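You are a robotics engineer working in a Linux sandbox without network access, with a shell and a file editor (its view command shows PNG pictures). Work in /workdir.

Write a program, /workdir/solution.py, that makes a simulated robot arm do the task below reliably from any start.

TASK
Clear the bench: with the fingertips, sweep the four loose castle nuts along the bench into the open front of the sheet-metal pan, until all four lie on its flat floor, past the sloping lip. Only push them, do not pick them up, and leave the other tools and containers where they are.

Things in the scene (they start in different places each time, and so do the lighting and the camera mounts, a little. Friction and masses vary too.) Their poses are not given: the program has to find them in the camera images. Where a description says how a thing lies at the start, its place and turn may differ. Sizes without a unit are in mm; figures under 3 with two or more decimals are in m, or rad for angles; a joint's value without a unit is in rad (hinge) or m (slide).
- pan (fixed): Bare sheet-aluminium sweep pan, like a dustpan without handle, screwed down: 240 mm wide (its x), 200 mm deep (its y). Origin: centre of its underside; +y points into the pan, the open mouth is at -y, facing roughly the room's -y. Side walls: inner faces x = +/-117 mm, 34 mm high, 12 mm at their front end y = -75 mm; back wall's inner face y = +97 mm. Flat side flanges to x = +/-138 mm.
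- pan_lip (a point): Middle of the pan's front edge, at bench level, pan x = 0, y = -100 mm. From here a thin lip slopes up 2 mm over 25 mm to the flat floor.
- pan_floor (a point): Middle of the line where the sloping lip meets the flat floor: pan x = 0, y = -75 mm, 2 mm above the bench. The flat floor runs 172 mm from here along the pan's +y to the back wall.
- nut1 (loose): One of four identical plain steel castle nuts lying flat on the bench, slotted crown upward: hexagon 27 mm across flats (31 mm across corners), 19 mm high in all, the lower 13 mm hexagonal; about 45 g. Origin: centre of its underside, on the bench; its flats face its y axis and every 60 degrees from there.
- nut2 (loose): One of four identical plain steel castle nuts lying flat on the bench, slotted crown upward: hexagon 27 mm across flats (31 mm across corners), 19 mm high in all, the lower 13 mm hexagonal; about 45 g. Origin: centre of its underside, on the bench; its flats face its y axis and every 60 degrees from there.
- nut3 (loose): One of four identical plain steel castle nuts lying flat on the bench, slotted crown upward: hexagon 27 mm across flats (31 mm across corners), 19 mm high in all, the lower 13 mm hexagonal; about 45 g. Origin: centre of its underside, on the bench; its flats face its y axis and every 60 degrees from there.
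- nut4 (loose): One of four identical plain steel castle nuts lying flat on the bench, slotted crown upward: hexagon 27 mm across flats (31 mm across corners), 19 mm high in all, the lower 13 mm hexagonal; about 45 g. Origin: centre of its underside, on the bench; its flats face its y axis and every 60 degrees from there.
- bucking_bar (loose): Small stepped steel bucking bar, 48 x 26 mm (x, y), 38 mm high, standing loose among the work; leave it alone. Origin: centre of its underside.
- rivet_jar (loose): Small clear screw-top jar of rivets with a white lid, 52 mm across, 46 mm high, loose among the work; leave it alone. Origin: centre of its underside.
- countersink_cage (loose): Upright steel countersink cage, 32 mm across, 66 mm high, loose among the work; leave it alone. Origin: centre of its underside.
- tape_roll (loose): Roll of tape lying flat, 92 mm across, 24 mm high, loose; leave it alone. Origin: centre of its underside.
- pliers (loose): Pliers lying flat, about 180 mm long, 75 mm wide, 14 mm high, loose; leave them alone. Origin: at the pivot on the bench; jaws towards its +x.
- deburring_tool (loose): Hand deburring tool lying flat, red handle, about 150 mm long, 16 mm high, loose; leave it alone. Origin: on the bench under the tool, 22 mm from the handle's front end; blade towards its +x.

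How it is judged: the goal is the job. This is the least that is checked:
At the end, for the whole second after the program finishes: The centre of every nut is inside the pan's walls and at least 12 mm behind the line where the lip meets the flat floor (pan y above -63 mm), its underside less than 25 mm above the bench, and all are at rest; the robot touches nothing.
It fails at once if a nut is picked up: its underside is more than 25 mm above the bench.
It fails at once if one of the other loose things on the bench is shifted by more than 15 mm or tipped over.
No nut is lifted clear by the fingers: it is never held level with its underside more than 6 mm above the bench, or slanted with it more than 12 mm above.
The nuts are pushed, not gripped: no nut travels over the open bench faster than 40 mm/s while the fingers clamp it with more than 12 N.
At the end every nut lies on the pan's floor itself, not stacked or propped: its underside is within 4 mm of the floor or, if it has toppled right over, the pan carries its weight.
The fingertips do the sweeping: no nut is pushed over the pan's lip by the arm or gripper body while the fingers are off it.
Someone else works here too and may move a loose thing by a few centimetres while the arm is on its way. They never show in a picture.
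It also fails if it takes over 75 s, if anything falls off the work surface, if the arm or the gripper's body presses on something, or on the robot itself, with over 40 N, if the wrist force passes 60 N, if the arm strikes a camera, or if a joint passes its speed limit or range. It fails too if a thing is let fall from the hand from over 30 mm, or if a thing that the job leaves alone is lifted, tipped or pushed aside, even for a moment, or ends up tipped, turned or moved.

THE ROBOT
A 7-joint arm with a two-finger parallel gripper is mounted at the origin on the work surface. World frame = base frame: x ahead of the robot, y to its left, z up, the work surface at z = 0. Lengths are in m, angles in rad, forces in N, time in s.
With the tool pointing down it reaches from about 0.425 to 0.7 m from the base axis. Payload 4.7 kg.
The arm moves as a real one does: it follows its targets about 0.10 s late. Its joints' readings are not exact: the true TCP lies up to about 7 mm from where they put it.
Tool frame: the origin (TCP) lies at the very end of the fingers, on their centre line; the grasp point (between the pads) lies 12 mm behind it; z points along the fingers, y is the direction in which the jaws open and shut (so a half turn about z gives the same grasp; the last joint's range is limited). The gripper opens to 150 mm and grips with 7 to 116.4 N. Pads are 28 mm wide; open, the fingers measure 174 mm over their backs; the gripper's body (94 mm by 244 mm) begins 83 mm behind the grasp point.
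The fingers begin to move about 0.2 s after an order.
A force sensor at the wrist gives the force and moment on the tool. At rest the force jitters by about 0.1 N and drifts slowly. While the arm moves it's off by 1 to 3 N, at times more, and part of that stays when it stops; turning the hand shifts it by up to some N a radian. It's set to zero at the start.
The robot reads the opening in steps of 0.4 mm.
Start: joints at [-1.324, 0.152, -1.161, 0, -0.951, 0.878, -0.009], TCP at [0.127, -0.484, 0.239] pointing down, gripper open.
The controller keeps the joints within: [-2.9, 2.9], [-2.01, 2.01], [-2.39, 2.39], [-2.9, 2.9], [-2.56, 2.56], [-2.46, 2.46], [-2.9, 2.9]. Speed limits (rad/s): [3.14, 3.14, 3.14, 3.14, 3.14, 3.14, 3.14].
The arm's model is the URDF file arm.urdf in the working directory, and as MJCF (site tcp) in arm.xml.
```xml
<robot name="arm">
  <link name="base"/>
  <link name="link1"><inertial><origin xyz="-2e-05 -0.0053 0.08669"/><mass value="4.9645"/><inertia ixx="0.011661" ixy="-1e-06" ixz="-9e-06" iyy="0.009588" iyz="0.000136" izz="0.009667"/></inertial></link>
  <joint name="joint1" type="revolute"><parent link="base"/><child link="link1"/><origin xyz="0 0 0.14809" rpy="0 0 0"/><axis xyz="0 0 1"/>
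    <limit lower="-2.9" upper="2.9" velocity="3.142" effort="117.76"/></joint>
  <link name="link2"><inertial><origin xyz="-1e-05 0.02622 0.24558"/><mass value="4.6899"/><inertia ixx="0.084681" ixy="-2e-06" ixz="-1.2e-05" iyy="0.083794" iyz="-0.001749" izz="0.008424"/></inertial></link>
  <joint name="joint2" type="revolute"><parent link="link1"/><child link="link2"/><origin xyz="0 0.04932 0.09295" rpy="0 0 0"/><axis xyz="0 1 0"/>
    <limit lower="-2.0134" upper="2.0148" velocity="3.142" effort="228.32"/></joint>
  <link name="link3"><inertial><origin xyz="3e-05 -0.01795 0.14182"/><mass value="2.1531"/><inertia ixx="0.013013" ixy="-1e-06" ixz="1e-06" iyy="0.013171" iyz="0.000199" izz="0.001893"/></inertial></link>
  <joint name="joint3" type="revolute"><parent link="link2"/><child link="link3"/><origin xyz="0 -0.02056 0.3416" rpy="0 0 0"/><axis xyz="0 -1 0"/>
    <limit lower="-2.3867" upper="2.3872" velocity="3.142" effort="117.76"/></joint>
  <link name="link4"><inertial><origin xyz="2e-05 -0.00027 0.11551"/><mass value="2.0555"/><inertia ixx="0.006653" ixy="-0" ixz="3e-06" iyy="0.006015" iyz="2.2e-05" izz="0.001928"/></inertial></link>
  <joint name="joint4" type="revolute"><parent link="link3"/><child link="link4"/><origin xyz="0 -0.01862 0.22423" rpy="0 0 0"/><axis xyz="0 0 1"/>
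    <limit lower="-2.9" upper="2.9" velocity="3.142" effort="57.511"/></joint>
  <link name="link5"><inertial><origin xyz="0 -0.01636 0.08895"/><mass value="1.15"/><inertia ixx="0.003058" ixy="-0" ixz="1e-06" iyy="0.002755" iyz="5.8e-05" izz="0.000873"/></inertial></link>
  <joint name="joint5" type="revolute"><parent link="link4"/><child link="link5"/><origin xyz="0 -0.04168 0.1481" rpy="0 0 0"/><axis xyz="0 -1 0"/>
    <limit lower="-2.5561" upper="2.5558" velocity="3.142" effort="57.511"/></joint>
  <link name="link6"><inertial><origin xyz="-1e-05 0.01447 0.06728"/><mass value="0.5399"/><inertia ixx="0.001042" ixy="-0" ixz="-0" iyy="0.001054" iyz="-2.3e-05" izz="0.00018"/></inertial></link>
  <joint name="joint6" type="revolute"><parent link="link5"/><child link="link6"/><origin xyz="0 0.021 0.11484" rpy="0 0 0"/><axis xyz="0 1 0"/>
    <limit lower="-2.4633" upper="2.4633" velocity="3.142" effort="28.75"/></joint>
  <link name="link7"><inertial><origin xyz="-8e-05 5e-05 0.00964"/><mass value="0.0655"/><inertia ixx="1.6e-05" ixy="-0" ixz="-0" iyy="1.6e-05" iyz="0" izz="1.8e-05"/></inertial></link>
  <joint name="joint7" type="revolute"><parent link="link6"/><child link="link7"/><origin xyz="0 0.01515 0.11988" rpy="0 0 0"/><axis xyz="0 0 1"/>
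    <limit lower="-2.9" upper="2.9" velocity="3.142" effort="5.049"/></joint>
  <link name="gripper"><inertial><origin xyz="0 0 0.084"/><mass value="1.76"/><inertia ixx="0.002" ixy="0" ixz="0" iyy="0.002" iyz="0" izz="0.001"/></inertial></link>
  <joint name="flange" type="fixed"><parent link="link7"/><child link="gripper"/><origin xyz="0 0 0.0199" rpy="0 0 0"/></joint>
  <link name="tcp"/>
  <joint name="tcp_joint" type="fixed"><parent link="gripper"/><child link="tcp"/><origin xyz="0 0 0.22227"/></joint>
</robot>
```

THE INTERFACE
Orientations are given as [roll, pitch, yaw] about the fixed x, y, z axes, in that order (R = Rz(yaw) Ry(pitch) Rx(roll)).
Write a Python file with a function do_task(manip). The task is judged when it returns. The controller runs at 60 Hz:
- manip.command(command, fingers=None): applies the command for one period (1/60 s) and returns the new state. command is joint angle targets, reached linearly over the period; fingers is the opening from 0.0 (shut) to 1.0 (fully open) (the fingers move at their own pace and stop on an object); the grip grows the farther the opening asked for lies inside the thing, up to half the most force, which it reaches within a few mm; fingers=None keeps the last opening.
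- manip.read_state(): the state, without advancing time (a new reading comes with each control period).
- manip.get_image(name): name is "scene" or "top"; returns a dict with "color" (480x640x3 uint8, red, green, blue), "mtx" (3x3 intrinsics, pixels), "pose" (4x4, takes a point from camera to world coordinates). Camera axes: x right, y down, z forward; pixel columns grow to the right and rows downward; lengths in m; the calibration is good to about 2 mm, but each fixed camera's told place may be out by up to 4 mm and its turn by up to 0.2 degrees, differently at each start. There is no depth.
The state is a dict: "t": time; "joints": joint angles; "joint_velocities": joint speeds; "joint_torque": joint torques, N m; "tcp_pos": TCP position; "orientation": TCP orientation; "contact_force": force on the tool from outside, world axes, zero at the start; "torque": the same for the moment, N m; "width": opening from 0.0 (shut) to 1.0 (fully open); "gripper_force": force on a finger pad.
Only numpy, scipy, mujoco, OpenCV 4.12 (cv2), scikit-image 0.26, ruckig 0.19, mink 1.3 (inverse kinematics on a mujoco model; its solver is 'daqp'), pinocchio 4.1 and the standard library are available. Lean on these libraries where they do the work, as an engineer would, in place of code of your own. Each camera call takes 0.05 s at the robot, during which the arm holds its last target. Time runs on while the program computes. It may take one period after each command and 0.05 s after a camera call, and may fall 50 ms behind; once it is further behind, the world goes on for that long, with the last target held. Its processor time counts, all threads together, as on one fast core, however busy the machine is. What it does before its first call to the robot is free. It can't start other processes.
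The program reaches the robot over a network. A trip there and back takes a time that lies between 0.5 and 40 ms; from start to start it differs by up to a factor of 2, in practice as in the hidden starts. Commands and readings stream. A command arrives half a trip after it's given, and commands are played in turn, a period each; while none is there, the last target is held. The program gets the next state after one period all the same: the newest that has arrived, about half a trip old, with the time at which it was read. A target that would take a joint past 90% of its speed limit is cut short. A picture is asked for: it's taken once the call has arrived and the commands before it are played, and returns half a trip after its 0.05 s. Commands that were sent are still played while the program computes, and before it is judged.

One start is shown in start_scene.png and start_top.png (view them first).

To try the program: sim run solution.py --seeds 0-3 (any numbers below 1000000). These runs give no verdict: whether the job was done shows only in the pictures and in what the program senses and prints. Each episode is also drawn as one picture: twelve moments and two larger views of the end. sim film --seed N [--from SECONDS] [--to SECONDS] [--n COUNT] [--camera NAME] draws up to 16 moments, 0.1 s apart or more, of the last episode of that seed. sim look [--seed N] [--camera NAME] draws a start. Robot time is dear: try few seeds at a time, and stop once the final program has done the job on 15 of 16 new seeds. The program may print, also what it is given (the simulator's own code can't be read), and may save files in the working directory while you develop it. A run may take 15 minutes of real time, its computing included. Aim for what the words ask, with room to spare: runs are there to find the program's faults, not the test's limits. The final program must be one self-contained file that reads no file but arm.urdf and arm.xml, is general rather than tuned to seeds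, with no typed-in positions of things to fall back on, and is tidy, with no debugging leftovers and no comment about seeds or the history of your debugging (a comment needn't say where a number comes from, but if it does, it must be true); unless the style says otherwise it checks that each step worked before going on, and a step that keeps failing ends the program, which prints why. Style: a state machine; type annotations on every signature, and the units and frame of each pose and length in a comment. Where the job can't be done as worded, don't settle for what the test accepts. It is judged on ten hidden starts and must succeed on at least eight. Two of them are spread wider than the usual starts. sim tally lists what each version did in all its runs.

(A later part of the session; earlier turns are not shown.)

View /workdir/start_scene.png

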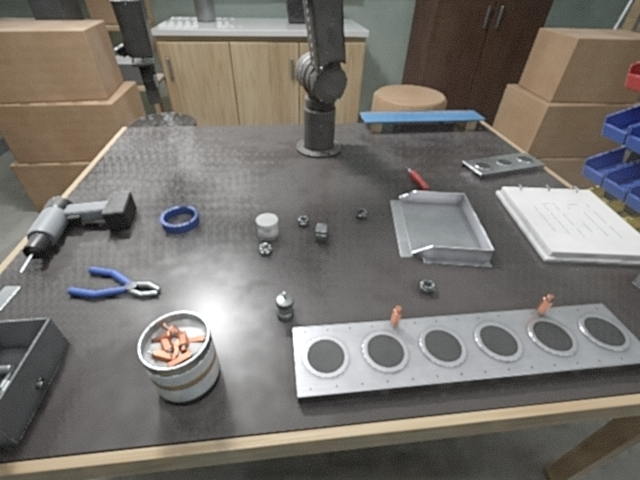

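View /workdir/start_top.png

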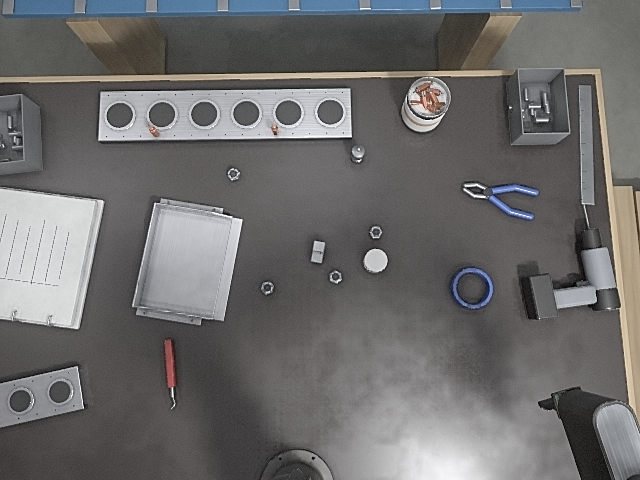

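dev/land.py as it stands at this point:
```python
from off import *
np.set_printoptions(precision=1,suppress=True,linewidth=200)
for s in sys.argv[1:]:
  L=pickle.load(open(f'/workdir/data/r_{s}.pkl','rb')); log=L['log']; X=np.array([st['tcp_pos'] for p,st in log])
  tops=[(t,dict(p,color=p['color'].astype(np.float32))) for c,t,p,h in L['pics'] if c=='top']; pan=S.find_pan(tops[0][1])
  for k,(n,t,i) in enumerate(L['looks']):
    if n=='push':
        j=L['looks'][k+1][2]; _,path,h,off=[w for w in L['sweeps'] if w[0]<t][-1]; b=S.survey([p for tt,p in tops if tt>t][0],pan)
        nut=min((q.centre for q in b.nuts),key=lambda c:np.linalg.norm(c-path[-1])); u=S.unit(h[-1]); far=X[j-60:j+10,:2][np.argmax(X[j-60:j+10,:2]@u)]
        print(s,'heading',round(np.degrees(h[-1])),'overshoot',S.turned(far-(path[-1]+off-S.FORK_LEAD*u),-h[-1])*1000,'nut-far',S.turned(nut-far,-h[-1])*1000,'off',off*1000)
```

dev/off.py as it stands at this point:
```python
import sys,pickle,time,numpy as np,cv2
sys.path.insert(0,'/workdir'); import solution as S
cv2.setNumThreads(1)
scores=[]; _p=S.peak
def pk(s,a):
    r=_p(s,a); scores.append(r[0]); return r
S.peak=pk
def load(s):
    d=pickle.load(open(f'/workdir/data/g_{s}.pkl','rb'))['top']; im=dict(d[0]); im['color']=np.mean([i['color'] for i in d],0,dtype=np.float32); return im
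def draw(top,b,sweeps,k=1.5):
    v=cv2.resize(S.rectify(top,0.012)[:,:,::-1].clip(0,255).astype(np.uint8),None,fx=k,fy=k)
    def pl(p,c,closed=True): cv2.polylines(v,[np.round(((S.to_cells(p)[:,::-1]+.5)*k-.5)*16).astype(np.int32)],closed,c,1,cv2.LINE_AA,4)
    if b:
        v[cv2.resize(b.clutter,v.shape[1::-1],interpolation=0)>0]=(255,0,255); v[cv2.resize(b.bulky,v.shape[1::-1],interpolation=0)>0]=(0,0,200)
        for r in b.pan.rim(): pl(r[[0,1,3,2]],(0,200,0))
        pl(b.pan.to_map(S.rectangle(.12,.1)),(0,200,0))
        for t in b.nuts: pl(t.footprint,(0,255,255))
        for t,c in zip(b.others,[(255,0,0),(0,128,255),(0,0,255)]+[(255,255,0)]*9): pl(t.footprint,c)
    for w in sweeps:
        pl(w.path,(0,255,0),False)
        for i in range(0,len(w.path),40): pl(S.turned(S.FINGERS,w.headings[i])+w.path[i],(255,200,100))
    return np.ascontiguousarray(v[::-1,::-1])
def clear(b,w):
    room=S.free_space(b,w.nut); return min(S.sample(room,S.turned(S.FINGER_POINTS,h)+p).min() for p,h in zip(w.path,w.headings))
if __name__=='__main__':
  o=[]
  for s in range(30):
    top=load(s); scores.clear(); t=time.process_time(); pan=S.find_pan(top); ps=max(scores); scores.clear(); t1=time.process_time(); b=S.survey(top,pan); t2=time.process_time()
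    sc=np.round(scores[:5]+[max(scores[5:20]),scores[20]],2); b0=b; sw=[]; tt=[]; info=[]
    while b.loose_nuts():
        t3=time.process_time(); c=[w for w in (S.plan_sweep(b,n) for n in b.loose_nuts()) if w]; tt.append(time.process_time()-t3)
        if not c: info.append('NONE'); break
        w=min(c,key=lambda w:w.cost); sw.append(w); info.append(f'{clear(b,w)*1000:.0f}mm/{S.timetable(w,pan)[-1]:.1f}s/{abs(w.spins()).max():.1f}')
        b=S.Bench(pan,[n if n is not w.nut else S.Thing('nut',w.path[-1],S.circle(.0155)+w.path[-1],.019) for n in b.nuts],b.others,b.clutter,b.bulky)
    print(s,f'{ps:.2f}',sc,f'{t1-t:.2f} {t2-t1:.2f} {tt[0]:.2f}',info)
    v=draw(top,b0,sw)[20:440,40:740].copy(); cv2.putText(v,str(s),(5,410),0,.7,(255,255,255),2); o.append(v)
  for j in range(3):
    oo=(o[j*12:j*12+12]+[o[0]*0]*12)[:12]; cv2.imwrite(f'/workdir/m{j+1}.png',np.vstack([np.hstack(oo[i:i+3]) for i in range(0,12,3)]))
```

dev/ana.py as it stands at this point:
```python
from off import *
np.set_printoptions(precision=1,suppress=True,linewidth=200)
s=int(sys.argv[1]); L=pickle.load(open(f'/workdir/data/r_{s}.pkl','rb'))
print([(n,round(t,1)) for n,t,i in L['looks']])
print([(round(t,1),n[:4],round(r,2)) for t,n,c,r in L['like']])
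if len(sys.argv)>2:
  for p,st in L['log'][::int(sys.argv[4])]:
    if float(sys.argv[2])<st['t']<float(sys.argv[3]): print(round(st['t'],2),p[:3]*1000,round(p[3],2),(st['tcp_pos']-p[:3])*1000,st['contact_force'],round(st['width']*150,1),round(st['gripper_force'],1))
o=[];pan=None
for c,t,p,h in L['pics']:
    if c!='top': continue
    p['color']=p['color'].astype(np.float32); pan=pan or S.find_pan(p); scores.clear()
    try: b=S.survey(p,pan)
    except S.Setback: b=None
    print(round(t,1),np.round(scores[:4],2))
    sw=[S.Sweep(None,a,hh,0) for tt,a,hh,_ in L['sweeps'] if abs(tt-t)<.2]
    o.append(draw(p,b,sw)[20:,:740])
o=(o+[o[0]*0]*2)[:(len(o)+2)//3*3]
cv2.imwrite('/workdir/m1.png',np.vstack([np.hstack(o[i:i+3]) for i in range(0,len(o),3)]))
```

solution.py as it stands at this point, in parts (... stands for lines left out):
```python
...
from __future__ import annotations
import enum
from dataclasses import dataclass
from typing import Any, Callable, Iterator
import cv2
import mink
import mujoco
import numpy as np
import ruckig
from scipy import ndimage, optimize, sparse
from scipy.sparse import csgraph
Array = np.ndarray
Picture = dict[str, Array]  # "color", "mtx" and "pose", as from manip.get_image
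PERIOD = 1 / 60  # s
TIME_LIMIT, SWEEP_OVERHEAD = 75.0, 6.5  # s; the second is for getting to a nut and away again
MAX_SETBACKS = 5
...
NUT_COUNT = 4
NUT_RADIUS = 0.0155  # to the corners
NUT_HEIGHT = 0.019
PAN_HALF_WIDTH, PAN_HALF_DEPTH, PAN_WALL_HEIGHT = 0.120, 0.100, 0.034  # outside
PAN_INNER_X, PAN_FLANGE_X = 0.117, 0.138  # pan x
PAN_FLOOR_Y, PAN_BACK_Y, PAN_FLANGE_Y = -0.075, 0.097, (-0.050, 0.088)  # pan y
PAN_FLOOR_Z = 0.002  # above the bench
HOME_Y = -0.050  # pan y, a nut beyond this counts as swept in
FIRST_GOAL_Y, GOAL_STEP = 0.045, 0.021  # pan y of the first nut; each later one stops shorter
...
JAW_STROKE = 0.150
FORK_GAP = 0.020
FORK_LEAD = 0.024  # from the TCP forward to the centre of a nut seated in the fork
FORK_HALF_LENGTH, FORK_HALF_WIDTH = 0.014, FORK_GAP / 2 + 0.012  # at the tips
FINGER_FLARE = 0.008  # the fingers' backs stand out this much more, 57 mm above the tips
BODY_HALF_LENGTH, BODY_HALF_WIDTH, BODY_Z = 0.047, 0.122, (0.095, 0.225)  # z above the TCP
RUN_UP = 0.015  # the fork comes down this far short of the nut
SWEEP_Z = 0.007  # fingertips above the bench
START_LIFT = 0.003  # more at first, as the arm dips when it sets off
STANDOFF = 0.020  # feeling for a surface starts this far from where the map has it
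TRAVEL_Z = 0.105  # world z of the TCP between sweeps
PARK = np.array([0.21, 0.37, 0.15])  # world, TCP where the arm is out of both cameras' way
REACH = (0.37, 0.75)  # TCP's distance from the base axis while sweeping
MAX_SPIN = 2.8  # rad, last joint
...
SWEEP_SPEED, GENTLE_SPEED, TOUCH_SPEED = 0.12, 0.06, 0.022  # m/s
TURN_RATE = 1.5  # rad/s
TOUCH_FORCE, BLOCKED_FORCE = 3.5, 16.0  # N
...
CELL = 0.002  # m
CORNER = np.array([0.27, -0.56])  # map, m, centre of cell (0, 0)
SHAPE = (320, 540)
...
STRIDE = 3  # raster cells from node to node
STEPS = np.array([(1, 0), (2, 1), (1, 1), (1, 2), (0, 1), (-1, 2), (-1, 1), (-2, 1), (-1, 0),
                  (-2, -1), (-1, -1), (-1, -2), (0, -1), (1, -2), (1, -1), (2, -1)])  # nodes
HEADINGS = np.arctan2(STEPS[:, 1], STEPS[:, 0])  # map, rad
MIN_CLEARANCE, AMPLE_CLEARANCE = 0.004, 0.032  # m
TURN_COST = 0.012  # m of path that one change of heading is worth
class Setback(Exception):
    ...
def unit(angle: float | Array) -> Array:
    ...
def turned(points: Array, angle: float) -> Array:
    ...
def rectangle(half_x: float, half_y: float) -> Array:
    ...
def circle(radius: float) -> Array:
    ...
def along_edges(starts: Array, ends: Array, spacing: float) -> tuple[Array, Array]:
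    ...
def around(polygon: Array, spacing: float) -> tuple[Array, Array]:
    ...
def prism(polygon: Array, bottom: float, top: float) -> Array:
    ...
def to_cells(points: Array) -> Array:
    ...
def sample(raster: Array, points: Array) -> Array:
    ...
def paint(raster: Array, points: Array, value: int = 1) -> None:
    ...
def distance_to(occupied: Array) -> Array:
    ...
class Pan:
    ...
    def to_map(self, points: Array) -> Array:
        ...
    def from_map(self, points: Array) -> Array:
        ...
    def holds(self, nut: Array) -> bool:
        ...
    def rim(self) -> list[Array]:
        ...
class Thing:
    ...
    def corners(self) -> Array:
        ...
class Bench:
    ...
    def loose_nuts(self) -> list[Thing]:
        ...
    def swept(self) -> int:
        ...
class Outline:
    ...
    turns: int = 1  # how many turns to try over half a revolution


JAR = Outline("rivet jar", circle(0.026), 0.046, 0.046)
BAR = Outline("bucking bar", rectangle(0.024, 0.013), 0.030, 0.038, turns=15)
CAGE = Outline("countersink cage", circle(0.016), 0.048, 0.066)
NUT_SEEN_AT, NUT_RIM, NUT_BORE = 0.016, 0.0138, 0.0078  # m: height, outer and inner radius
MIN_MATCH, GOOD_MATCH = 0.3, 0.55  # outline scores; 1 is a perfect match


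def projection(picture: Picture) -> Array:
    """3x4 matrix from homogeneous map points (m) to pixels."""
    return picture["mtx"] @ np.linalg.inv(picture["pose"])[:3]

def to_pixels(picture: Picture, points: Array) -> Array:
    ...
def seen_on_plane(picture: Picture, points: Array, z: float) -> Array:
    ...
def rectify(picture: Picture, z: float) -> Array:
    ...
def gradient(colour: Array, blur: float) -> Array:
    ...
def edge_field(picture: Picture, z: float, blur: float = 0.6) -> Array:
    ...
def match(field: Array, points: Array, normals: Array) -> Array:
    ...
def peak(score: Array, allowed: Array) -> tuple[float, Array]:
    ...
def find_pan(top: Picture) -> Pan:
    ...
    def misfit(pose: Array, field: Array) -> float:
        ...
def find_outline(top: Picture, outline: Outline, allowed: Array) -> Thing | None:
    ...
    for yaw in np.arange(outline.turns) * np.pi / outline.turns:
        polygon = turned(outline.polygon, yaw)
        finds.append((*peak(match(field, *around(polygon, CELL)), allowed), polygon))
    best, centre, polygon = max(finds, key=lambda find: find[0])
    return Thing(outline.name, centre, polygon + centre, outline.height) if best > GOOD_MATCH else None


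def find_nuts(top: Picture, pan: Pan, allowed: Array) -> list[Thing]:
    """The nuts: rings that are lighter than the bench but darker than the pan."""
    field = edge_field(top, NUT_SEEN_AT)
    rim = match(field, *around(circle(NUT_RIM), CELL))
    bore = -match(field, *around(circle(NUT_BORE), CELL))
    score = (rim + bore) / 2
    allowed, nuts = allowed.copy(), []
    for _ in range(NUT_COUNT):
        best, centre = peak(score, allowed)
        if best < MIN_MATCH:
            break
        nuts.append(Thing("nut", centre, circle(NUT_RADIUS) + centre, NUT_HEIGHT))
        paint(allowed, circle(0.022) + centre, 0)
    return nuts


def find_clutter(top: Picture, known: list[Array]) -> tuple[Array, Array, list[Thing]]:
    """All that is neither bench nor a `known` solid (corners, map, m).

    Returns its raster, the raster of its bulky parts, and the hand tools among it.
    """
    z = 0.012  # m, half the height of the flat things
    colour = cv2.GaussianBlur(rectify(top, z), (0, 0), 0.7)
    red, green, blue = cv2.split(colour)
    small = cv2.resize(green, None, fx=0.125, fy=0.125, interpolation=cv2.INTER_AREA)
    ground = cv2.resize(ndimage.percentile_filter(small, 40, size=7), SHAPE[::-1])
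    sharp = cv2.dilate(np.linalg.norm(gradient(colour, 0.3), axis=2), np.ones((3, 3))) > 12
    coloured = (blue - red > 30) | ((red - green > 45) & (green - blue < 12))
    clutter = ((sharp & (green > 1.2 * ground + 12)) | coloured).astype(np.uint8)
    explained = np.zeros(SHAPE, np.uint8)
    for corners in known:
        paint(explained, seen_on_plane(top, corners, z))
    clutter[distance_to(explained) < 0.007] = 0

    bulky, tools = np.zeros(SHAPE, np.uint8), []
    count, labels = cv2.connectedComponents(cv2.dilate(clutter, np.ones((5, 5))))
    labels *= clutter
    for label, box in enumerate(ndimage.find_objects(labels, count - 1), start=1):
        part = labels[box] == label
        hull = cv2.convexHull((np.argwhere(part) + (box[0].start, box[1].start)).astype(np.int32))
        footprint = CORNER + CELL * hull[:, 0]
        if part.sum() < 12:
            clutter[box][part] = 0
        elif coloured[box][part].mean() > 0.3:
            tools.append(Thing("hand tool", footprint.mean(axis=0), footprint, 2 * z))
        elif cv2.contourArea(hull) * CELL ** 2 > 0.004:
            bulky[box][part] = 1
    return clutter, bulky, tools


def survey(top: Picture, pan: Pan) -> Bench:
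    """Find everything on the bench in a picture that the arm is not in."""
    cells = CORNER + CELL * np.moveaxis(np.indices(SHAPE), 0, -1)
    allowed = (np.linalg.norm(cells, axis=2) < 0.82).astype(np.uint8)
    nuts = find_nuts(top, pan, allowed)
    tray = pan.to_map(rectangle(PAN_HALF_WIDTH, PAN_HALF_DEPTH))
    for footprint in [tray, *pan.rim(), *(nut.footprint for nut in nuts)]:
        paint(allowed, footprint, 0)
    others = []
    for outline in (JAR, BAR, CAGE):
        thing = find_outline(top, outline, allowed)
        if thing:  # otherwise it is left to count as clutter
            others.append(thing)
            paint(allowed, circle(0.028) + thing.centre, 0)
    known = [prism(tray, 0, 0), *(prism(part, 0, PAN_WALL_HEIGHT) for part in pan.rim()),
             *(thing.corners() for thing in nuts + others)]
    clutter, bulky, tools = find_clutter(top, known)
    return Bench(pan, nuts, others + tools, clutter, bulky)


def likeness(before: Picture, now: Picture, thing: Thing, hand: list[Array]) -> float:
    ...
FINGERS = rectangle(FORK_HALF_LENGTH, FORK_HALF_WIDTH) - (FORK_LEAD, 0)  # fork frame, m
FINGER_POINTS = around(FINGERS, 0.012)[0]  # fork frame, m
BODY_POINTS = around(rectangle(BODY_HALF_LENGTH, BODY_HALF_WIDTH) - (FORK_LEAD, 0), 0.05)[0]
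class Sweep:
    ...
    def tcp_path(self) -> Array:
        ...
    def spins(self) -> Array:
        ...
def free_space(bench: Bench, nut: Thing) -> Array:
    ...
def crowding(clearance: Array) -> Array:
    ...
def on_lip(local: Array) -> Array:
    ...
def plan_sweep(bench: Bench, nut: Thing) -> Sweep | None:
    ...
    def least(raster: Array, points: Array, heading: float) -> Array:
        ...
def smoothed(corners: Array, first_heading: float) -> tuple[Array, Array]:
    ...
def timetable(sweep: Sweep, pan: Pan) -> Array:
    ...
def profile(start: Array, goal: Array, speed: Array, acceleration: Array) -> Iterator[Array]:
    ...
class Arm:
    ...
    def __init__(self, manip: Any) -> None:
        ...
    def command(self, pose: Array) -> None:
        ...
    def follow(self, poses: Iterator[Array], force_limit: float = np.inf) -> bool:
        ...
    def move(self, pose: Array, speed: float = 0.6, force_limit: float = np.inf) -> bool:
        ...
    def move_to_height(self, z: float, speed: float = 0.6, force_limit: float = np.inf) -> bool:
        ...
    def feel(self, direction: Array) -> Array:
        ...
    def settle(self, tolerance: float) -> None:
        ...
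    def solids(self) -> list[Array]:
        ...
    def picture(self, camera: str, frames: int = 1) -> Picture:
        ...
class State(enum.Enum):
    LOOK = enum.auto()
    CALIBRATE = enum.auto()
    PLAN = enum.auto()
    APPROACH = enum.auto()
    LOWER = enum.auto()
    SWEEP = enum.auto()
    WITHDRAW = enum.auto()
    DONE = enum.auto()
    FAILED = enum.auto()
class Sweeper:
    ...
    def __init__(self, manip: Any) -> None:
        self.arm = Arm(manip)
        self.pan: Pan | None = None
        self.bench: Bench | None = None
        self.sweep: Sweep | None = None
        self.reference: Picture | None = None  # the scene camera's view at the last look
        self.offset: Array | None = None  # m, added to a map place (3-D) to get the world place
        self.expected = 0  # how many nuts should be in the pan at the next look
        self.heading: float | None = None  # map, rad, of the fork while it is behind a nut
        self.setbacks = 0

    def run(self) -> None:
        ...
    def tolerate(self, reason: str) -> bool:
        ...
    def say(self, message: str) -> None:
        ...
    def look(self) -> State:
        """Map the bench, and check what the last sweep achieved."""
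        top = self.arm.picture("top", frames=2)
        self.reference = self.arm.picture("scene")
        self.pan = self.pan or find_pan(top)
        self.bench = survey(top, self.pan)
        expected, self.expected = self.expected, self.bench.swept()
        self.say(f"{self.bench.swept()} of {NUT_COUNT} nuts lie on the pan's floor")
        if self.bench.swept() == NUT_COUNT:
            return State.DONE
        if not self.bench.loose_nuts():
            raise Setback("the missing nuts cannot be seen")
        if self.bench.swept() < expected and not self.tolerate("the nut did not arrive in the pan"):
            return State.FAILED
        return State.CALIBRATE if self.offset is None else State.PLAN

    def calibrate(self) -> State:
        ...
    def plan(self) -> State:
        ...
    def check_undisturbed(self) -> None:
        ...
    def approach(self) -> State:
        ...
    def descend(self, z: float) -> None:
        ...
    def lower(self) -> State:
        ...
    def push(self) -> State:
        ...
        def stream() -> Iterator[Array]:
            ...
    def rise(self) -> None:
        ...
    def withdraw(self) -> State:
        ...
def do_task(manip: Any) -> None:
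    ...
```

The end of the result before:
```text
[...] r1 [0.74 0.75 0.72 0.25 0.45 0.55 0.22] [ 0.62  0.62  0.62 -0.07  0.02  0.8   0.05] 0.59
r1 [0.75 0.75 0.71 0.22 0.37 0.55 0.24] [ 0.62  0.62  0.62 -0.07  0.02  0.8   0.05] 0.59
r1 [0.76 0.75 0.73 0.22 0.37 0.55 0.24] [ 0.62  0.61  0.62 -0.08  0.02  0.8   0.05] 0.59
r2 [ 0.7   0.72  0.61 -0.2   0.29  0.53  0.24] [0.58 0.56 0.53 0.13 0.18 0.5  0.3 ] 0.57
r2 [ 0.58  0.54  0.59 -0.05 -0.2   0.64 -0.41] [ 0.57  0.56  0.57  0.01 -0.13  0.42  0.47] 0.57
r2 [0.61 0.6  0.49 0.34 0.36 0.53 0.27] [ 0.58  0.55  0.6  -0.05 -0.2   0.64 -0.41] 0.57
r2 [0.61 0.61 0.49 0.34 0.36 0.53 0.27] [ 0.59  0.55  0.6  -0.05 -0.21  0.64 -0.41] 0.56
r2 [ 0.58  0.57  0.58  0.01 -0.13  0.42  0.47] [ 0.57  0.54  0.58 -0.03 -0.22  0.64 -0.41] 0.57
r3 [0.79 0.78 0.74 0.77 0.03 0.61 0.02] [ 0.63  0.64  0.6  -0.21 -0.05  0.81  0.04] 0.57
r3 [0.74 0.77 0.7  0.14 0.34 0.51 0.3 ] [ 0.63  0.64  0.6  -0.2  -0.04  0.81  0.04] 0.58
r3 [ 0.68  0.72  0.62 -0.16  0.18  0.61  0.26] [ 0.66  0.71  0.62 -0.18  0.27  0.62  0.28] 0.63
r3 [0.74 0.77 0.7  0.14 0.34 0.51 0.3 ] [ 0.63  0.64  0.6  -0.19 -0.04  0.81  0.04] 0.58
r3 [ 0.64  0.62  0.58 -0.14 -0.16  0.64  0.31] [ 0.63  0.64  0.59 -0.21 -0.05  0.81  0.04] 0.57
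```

```bash
cd /workdir; python3 - <<'E'
s=open('solution.py').read()
def rep(a,b):
    global s
    assert s.count(a)==1,a
    s=s.replace(a,b)
def between(a,b,new):
    global s
    i=s.index(a); j=s.index(b,i); s=s[:i]+new+s[j:]
between("def find_nuts","def find_clutter",'''def find_nuts(top: Picture, first: Picture, pan: Pan, allowed: Array) -> list[Thing]:
    """The nuts; `first` is the top camera's picture from when the pan was empty.

    On the bench a nut must show both a light rim and a dark bore, which the cage does not. On the
    bright pan the rim is lost, so there it is a dark bore where something new has turned up.
    """
    field = edge_field(top, NUT_SEEN_AT)
    rim = match(field, *around(circle(NUT_RIM), CELL))
    bore = -match(field, *around(circle(NUT_BORE), CELL))
    change = gradient(rectify(top, NUT_SEEN_AT) - rectify(first, NUT_SEEN_AT), 0.6)
    is_new = cv2.GaussianBlur(np.linalg.norm(change, axis=2), (0, 0), 3) > 8
    tray = np.zeros(SHAPE, np.uint8)
    paint(tray, pan.to_map(rectangle(PAN_INNER_X, PAN_HALF_DEPTH + NUT_RADIUS)))
    allowed, nuts = allowed.copy(), []
    for score, region, least in ((np.minimum(rim, bore), 1, GOOD_MATCH), (bore, tray & is_new, MIN_MATCH)):
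        while len(nuts) < NUT_COUNT:
            best, centre = peak(score, allowed & region)
            if best < least:
                break
            nuts.append(Thing("nut", centre, circle(NUT_RADIUS) + centre, NUT_HEIGHT))
            paint(allowed, circle(0.022) + centre, 0)
    return nuts


''')
rep("MIN_MATCH, GOOD_MATCH = 0.3, 0.55","MIN_MATCH, GOOD_MATCH = 0.4, 0.53")
rep('''def survey(top: Picture, pan: Pan) -> Bench:
    """Find everything on the bench in a picture that the arm is not in."""''','''def survey(top: Picture, first: Picture, pan: Pan) -> Bench:
    """Find everything in a picture that the arm is not in; `first` shows the pan empty."""''')
rep("find_nuts(top, pan, allowed)","find_nuts(top, first, pan, allowed)")
rep('''        self.pan = self.pan or find_pan(top)
        self.bench = survey(top, self.pan)
''','''        if self.pan is None:
            self.pan, self.first = find_pan(top), top
        self.bench = survey(top, self.first, self.pan)
''')
rep('''        self.reference: Picture''','''        self.first: Picture | None = None  # the top camera's view while the pan was empty
        self.reference: Picture''')
open('solution.py','w').write(s)
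E
sed -i 's/S.survey(top,pan)/S.survey(top,top,pan)/' dev/off.py
sed -i 's/b=S.survey(p,pan)/b=S.survey(p,L["pics"][0][2],pan)/' dev/ana.py
sed -i 's/if tt>t\]\[0\],pan)/if tt>t][0],tops[0][1],pan)/' dev/land.py
cat > dev/p10.py <<'E'
from off import *
import glob
np.set_printoptions(precision=2,suppress=True,linewidth=200)
cells = S.CORNER + S.CELL * np.moveaxis(np.indices(S.SHAPE), 0, -1); al=(np.linalg.norm(cells,axis=2)<.82).astype(np.uint8)
S.NUT_COUNT=8
if len(sys.argv)==1:
  for s in range(30):
    top=load(s); pan=S.find_pan(top); scores.clear(); n=S.find_nuts(top,top,pan,al); print(s,len(n),np.array(scores[3:]),end=' | ')
for s in sys.argv[1:]:
    L=pickle.load(open(f'/workdir/data/r_{s}.pkl','rb')); tops=[dict(p,color=p['color'].astype(np.float32)) for c,t,p,h in L['pics'] if c=='top'][:6]; pan=S.find_pan(tops[0])
    for top in tops:
        scores.clear(); n=S.find_nuts(top,tops[0],pan,al); ch=cv2.GaussianBlur(np.linalg.norm(S.gradient(S.rectify(top,.016)-S.rectify(tops[0],.016),.6),axis=2),(0,0),3)
        print(s,len(n),np.array(scores),[round(float(S.sample(ch,k.centre[None])[0])) for k in n if pan.holds(k.centre)])
E
python3 dev/p10.py; echo; python3 dev/p10.py 1 2 3; python3 dev/land.py 1 2 3; python3 dev/trk.py 1 2
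```

View /workdir/m2.png

```text
0 4 [0.79 0.42 0.  ] | 1 4 [0.78 0.42 0.  ] | 2 5 [0.77 0.55 0.4  0.  ] | 3 4 [0.79 0.43 0.  ] | 4 4 [0.73 0.43 0.  ] | 5 4 [0.76 0.38 0.  ] | 6 4 [0.75 0.46 0.  ] | 7 4 [0.82 0.52 0.  ] | 8 4 [0.84 0.48 0.  ] | 9 4 [0.8  0.48 0.  ] | 10 4 [0.79 0.45 0.  ] | 11 4 [0.79 0.49 0.  ] | 12 4 [0.84 0.43 0.  ] | 13 4 [0.81 0.46 0.  ] | 14 4 [0.81 0.44 0.  ] | 15 4 [0.78 0.39 0.  ] | 16 4 [0.81 0.44 0.  ] | 17 4 [0.72 0.42 0.  ] | 18 4 [0.76 0.45 0.  ] | 19 4 [0.76 0.45 0.  ] | 20 4 [0.78 0.42 0.  ] | 21 4 [0.73 0.44 0.  ] | 22 4 [0.8  0.51 0.  ] | 23 4 [0.73 0.42 0.  ] | 24 4 [0.74 0.43 0.  ] | 25 4 [0.8  0.47 0.  ] | 26 4 [0.78 0.46 0.  ] | 27 4 [0.82 0.49 0.  ] | 28 4 [0.82 0.48 0.  ] | 29 4 [0.8  0.42 0.  ] | 
1 4 [0.84 0.81 0.81 0.78 0.42 0.  ] []
1 4 [0.83 0.8  0.77 0.42 0.77 0.33] [16]
1 4 [0.83 0.77 0.42 0.82 0.77 0.32] [18, 18]
1 5 [0.77 0.42 0.8  0.76 0.76 0.44 0.21] [16, 18, 18, 11]
1 4 [0.46 0.82 0.8  0.8  0.77 0.32] [18, 18, 19, 16]
1 4 [0.47 0.82 0.8  0.8  0.78 0.33] [18, 18, 19, 16]
2 5 [0.83 0.82 0.79 0.77 0.55 0.41 0.  ] []
2 6 [ 0.78  0.78  0.76  0.54  0.39  0.76  0.58 -0.14] [24, 22]
2 8 [0.77 0.71 0.56 0.4  0.66 0.62 0.52 0.48 0.45] [27, 26, 29, 9, 19]
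2 8 [0.76 0.71 0.41 0.79 0.66 0.59 0.5  0.48 0.48] [27, 29, 16, 24, 9, 19]
2 8 [0.77 0.41 0.79 0.67 0.66 0.49 0.49 0.48 0.45] [27, 22, 30, 24, 9, 20, 14]
2 8 [0.42 0.78 0.73 0.69 0.61 0.48 0.47 0.45 0.42] [27, 24, 26, 30, 9, 20, 25, 10]
3 4 [0.83 0.81 0.79 0.79 0.43 0.  ] []
3 5 [ 0.82  0.8   0.79  0.43  0.81  0.45 -0.11] [25, 19]
3 6 [ 0.83  0.8   0.44  0.79  0.78  0.46  0.46 -0.23] [26, 25, 19, 22]
3 7 [ 0.8   0.43  0.79  0.78  0.74  0.71  0.47  0.46 -0.12] [26, 25, 27, 24, 22, 19]
3 8 [0.8  0.43 0.79 0.78 0.78 0.58 0.49 0.47 0.46] [26, 25, 28, 21, 11, 19, 22]
3 8 [0.43 0.79 0.78 0.71 0.69 0.48 0.47 0.47 0.45] [26, 25, 22, 26, 27, 22, 19, 21]
1 heading 117 overshoot [-0.3  0. ] nut-far [34.2 -6.2] off [  1.5 -12.5]
1 heading 90 overshoot [0.  0.1] nut-far [35.5  0.1] off [  1.5 -12.5]
1 heading 90 overshoot [2.  0.8] nut-far [35.7  0.6] off [  1.5 -12.5]
1 heading 90 overshoot [-0.5 -0. ] nut-far [34.4 -0.6] off [  1.5 -12.5]
2 heading 90 overshoot [0.2 0.2] nut-far [-229.3 -189.2] off [-8.  -7.7]
2 heading 90 overshoot [0.  0.1] nut-far [56.1  3.6] off [-8.  -7.7]
2 heading 63 overshoot [0.5 0.7] nut-far [47.6 23.8] off [-8.  -7.7]
2 heading 63 overshoot [0.4 0.5] nut-far [34.5 -5.6] off [-8.  -7.7]
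2 heading 90 overshoot [0.2 0.1] nut-far [29.9 -7.9] off [-8.  -7.7]
3 heading 90 overshoot [-0.1  0. ] nut-far [28.2 -2.8] off [-2.5 -4.8]
3 heading 90 overshoot [-0.2 -0. ] nut-far [28.3 -4. ] off [-2.5 -4.8]
3 heading 90 overshoot [-0.2  0. ] nut-far [10.   5.9] off [-2.5 -4.8]
3 heading 90 overshoot [0.8 0.6] nut-far [ 53.9 -26.2] off [-2.5 -4.8]
3 heading 90 overshoot [-0.  0.] nut-far [27.5 -5.6] off [-2.5 -4.8]
```

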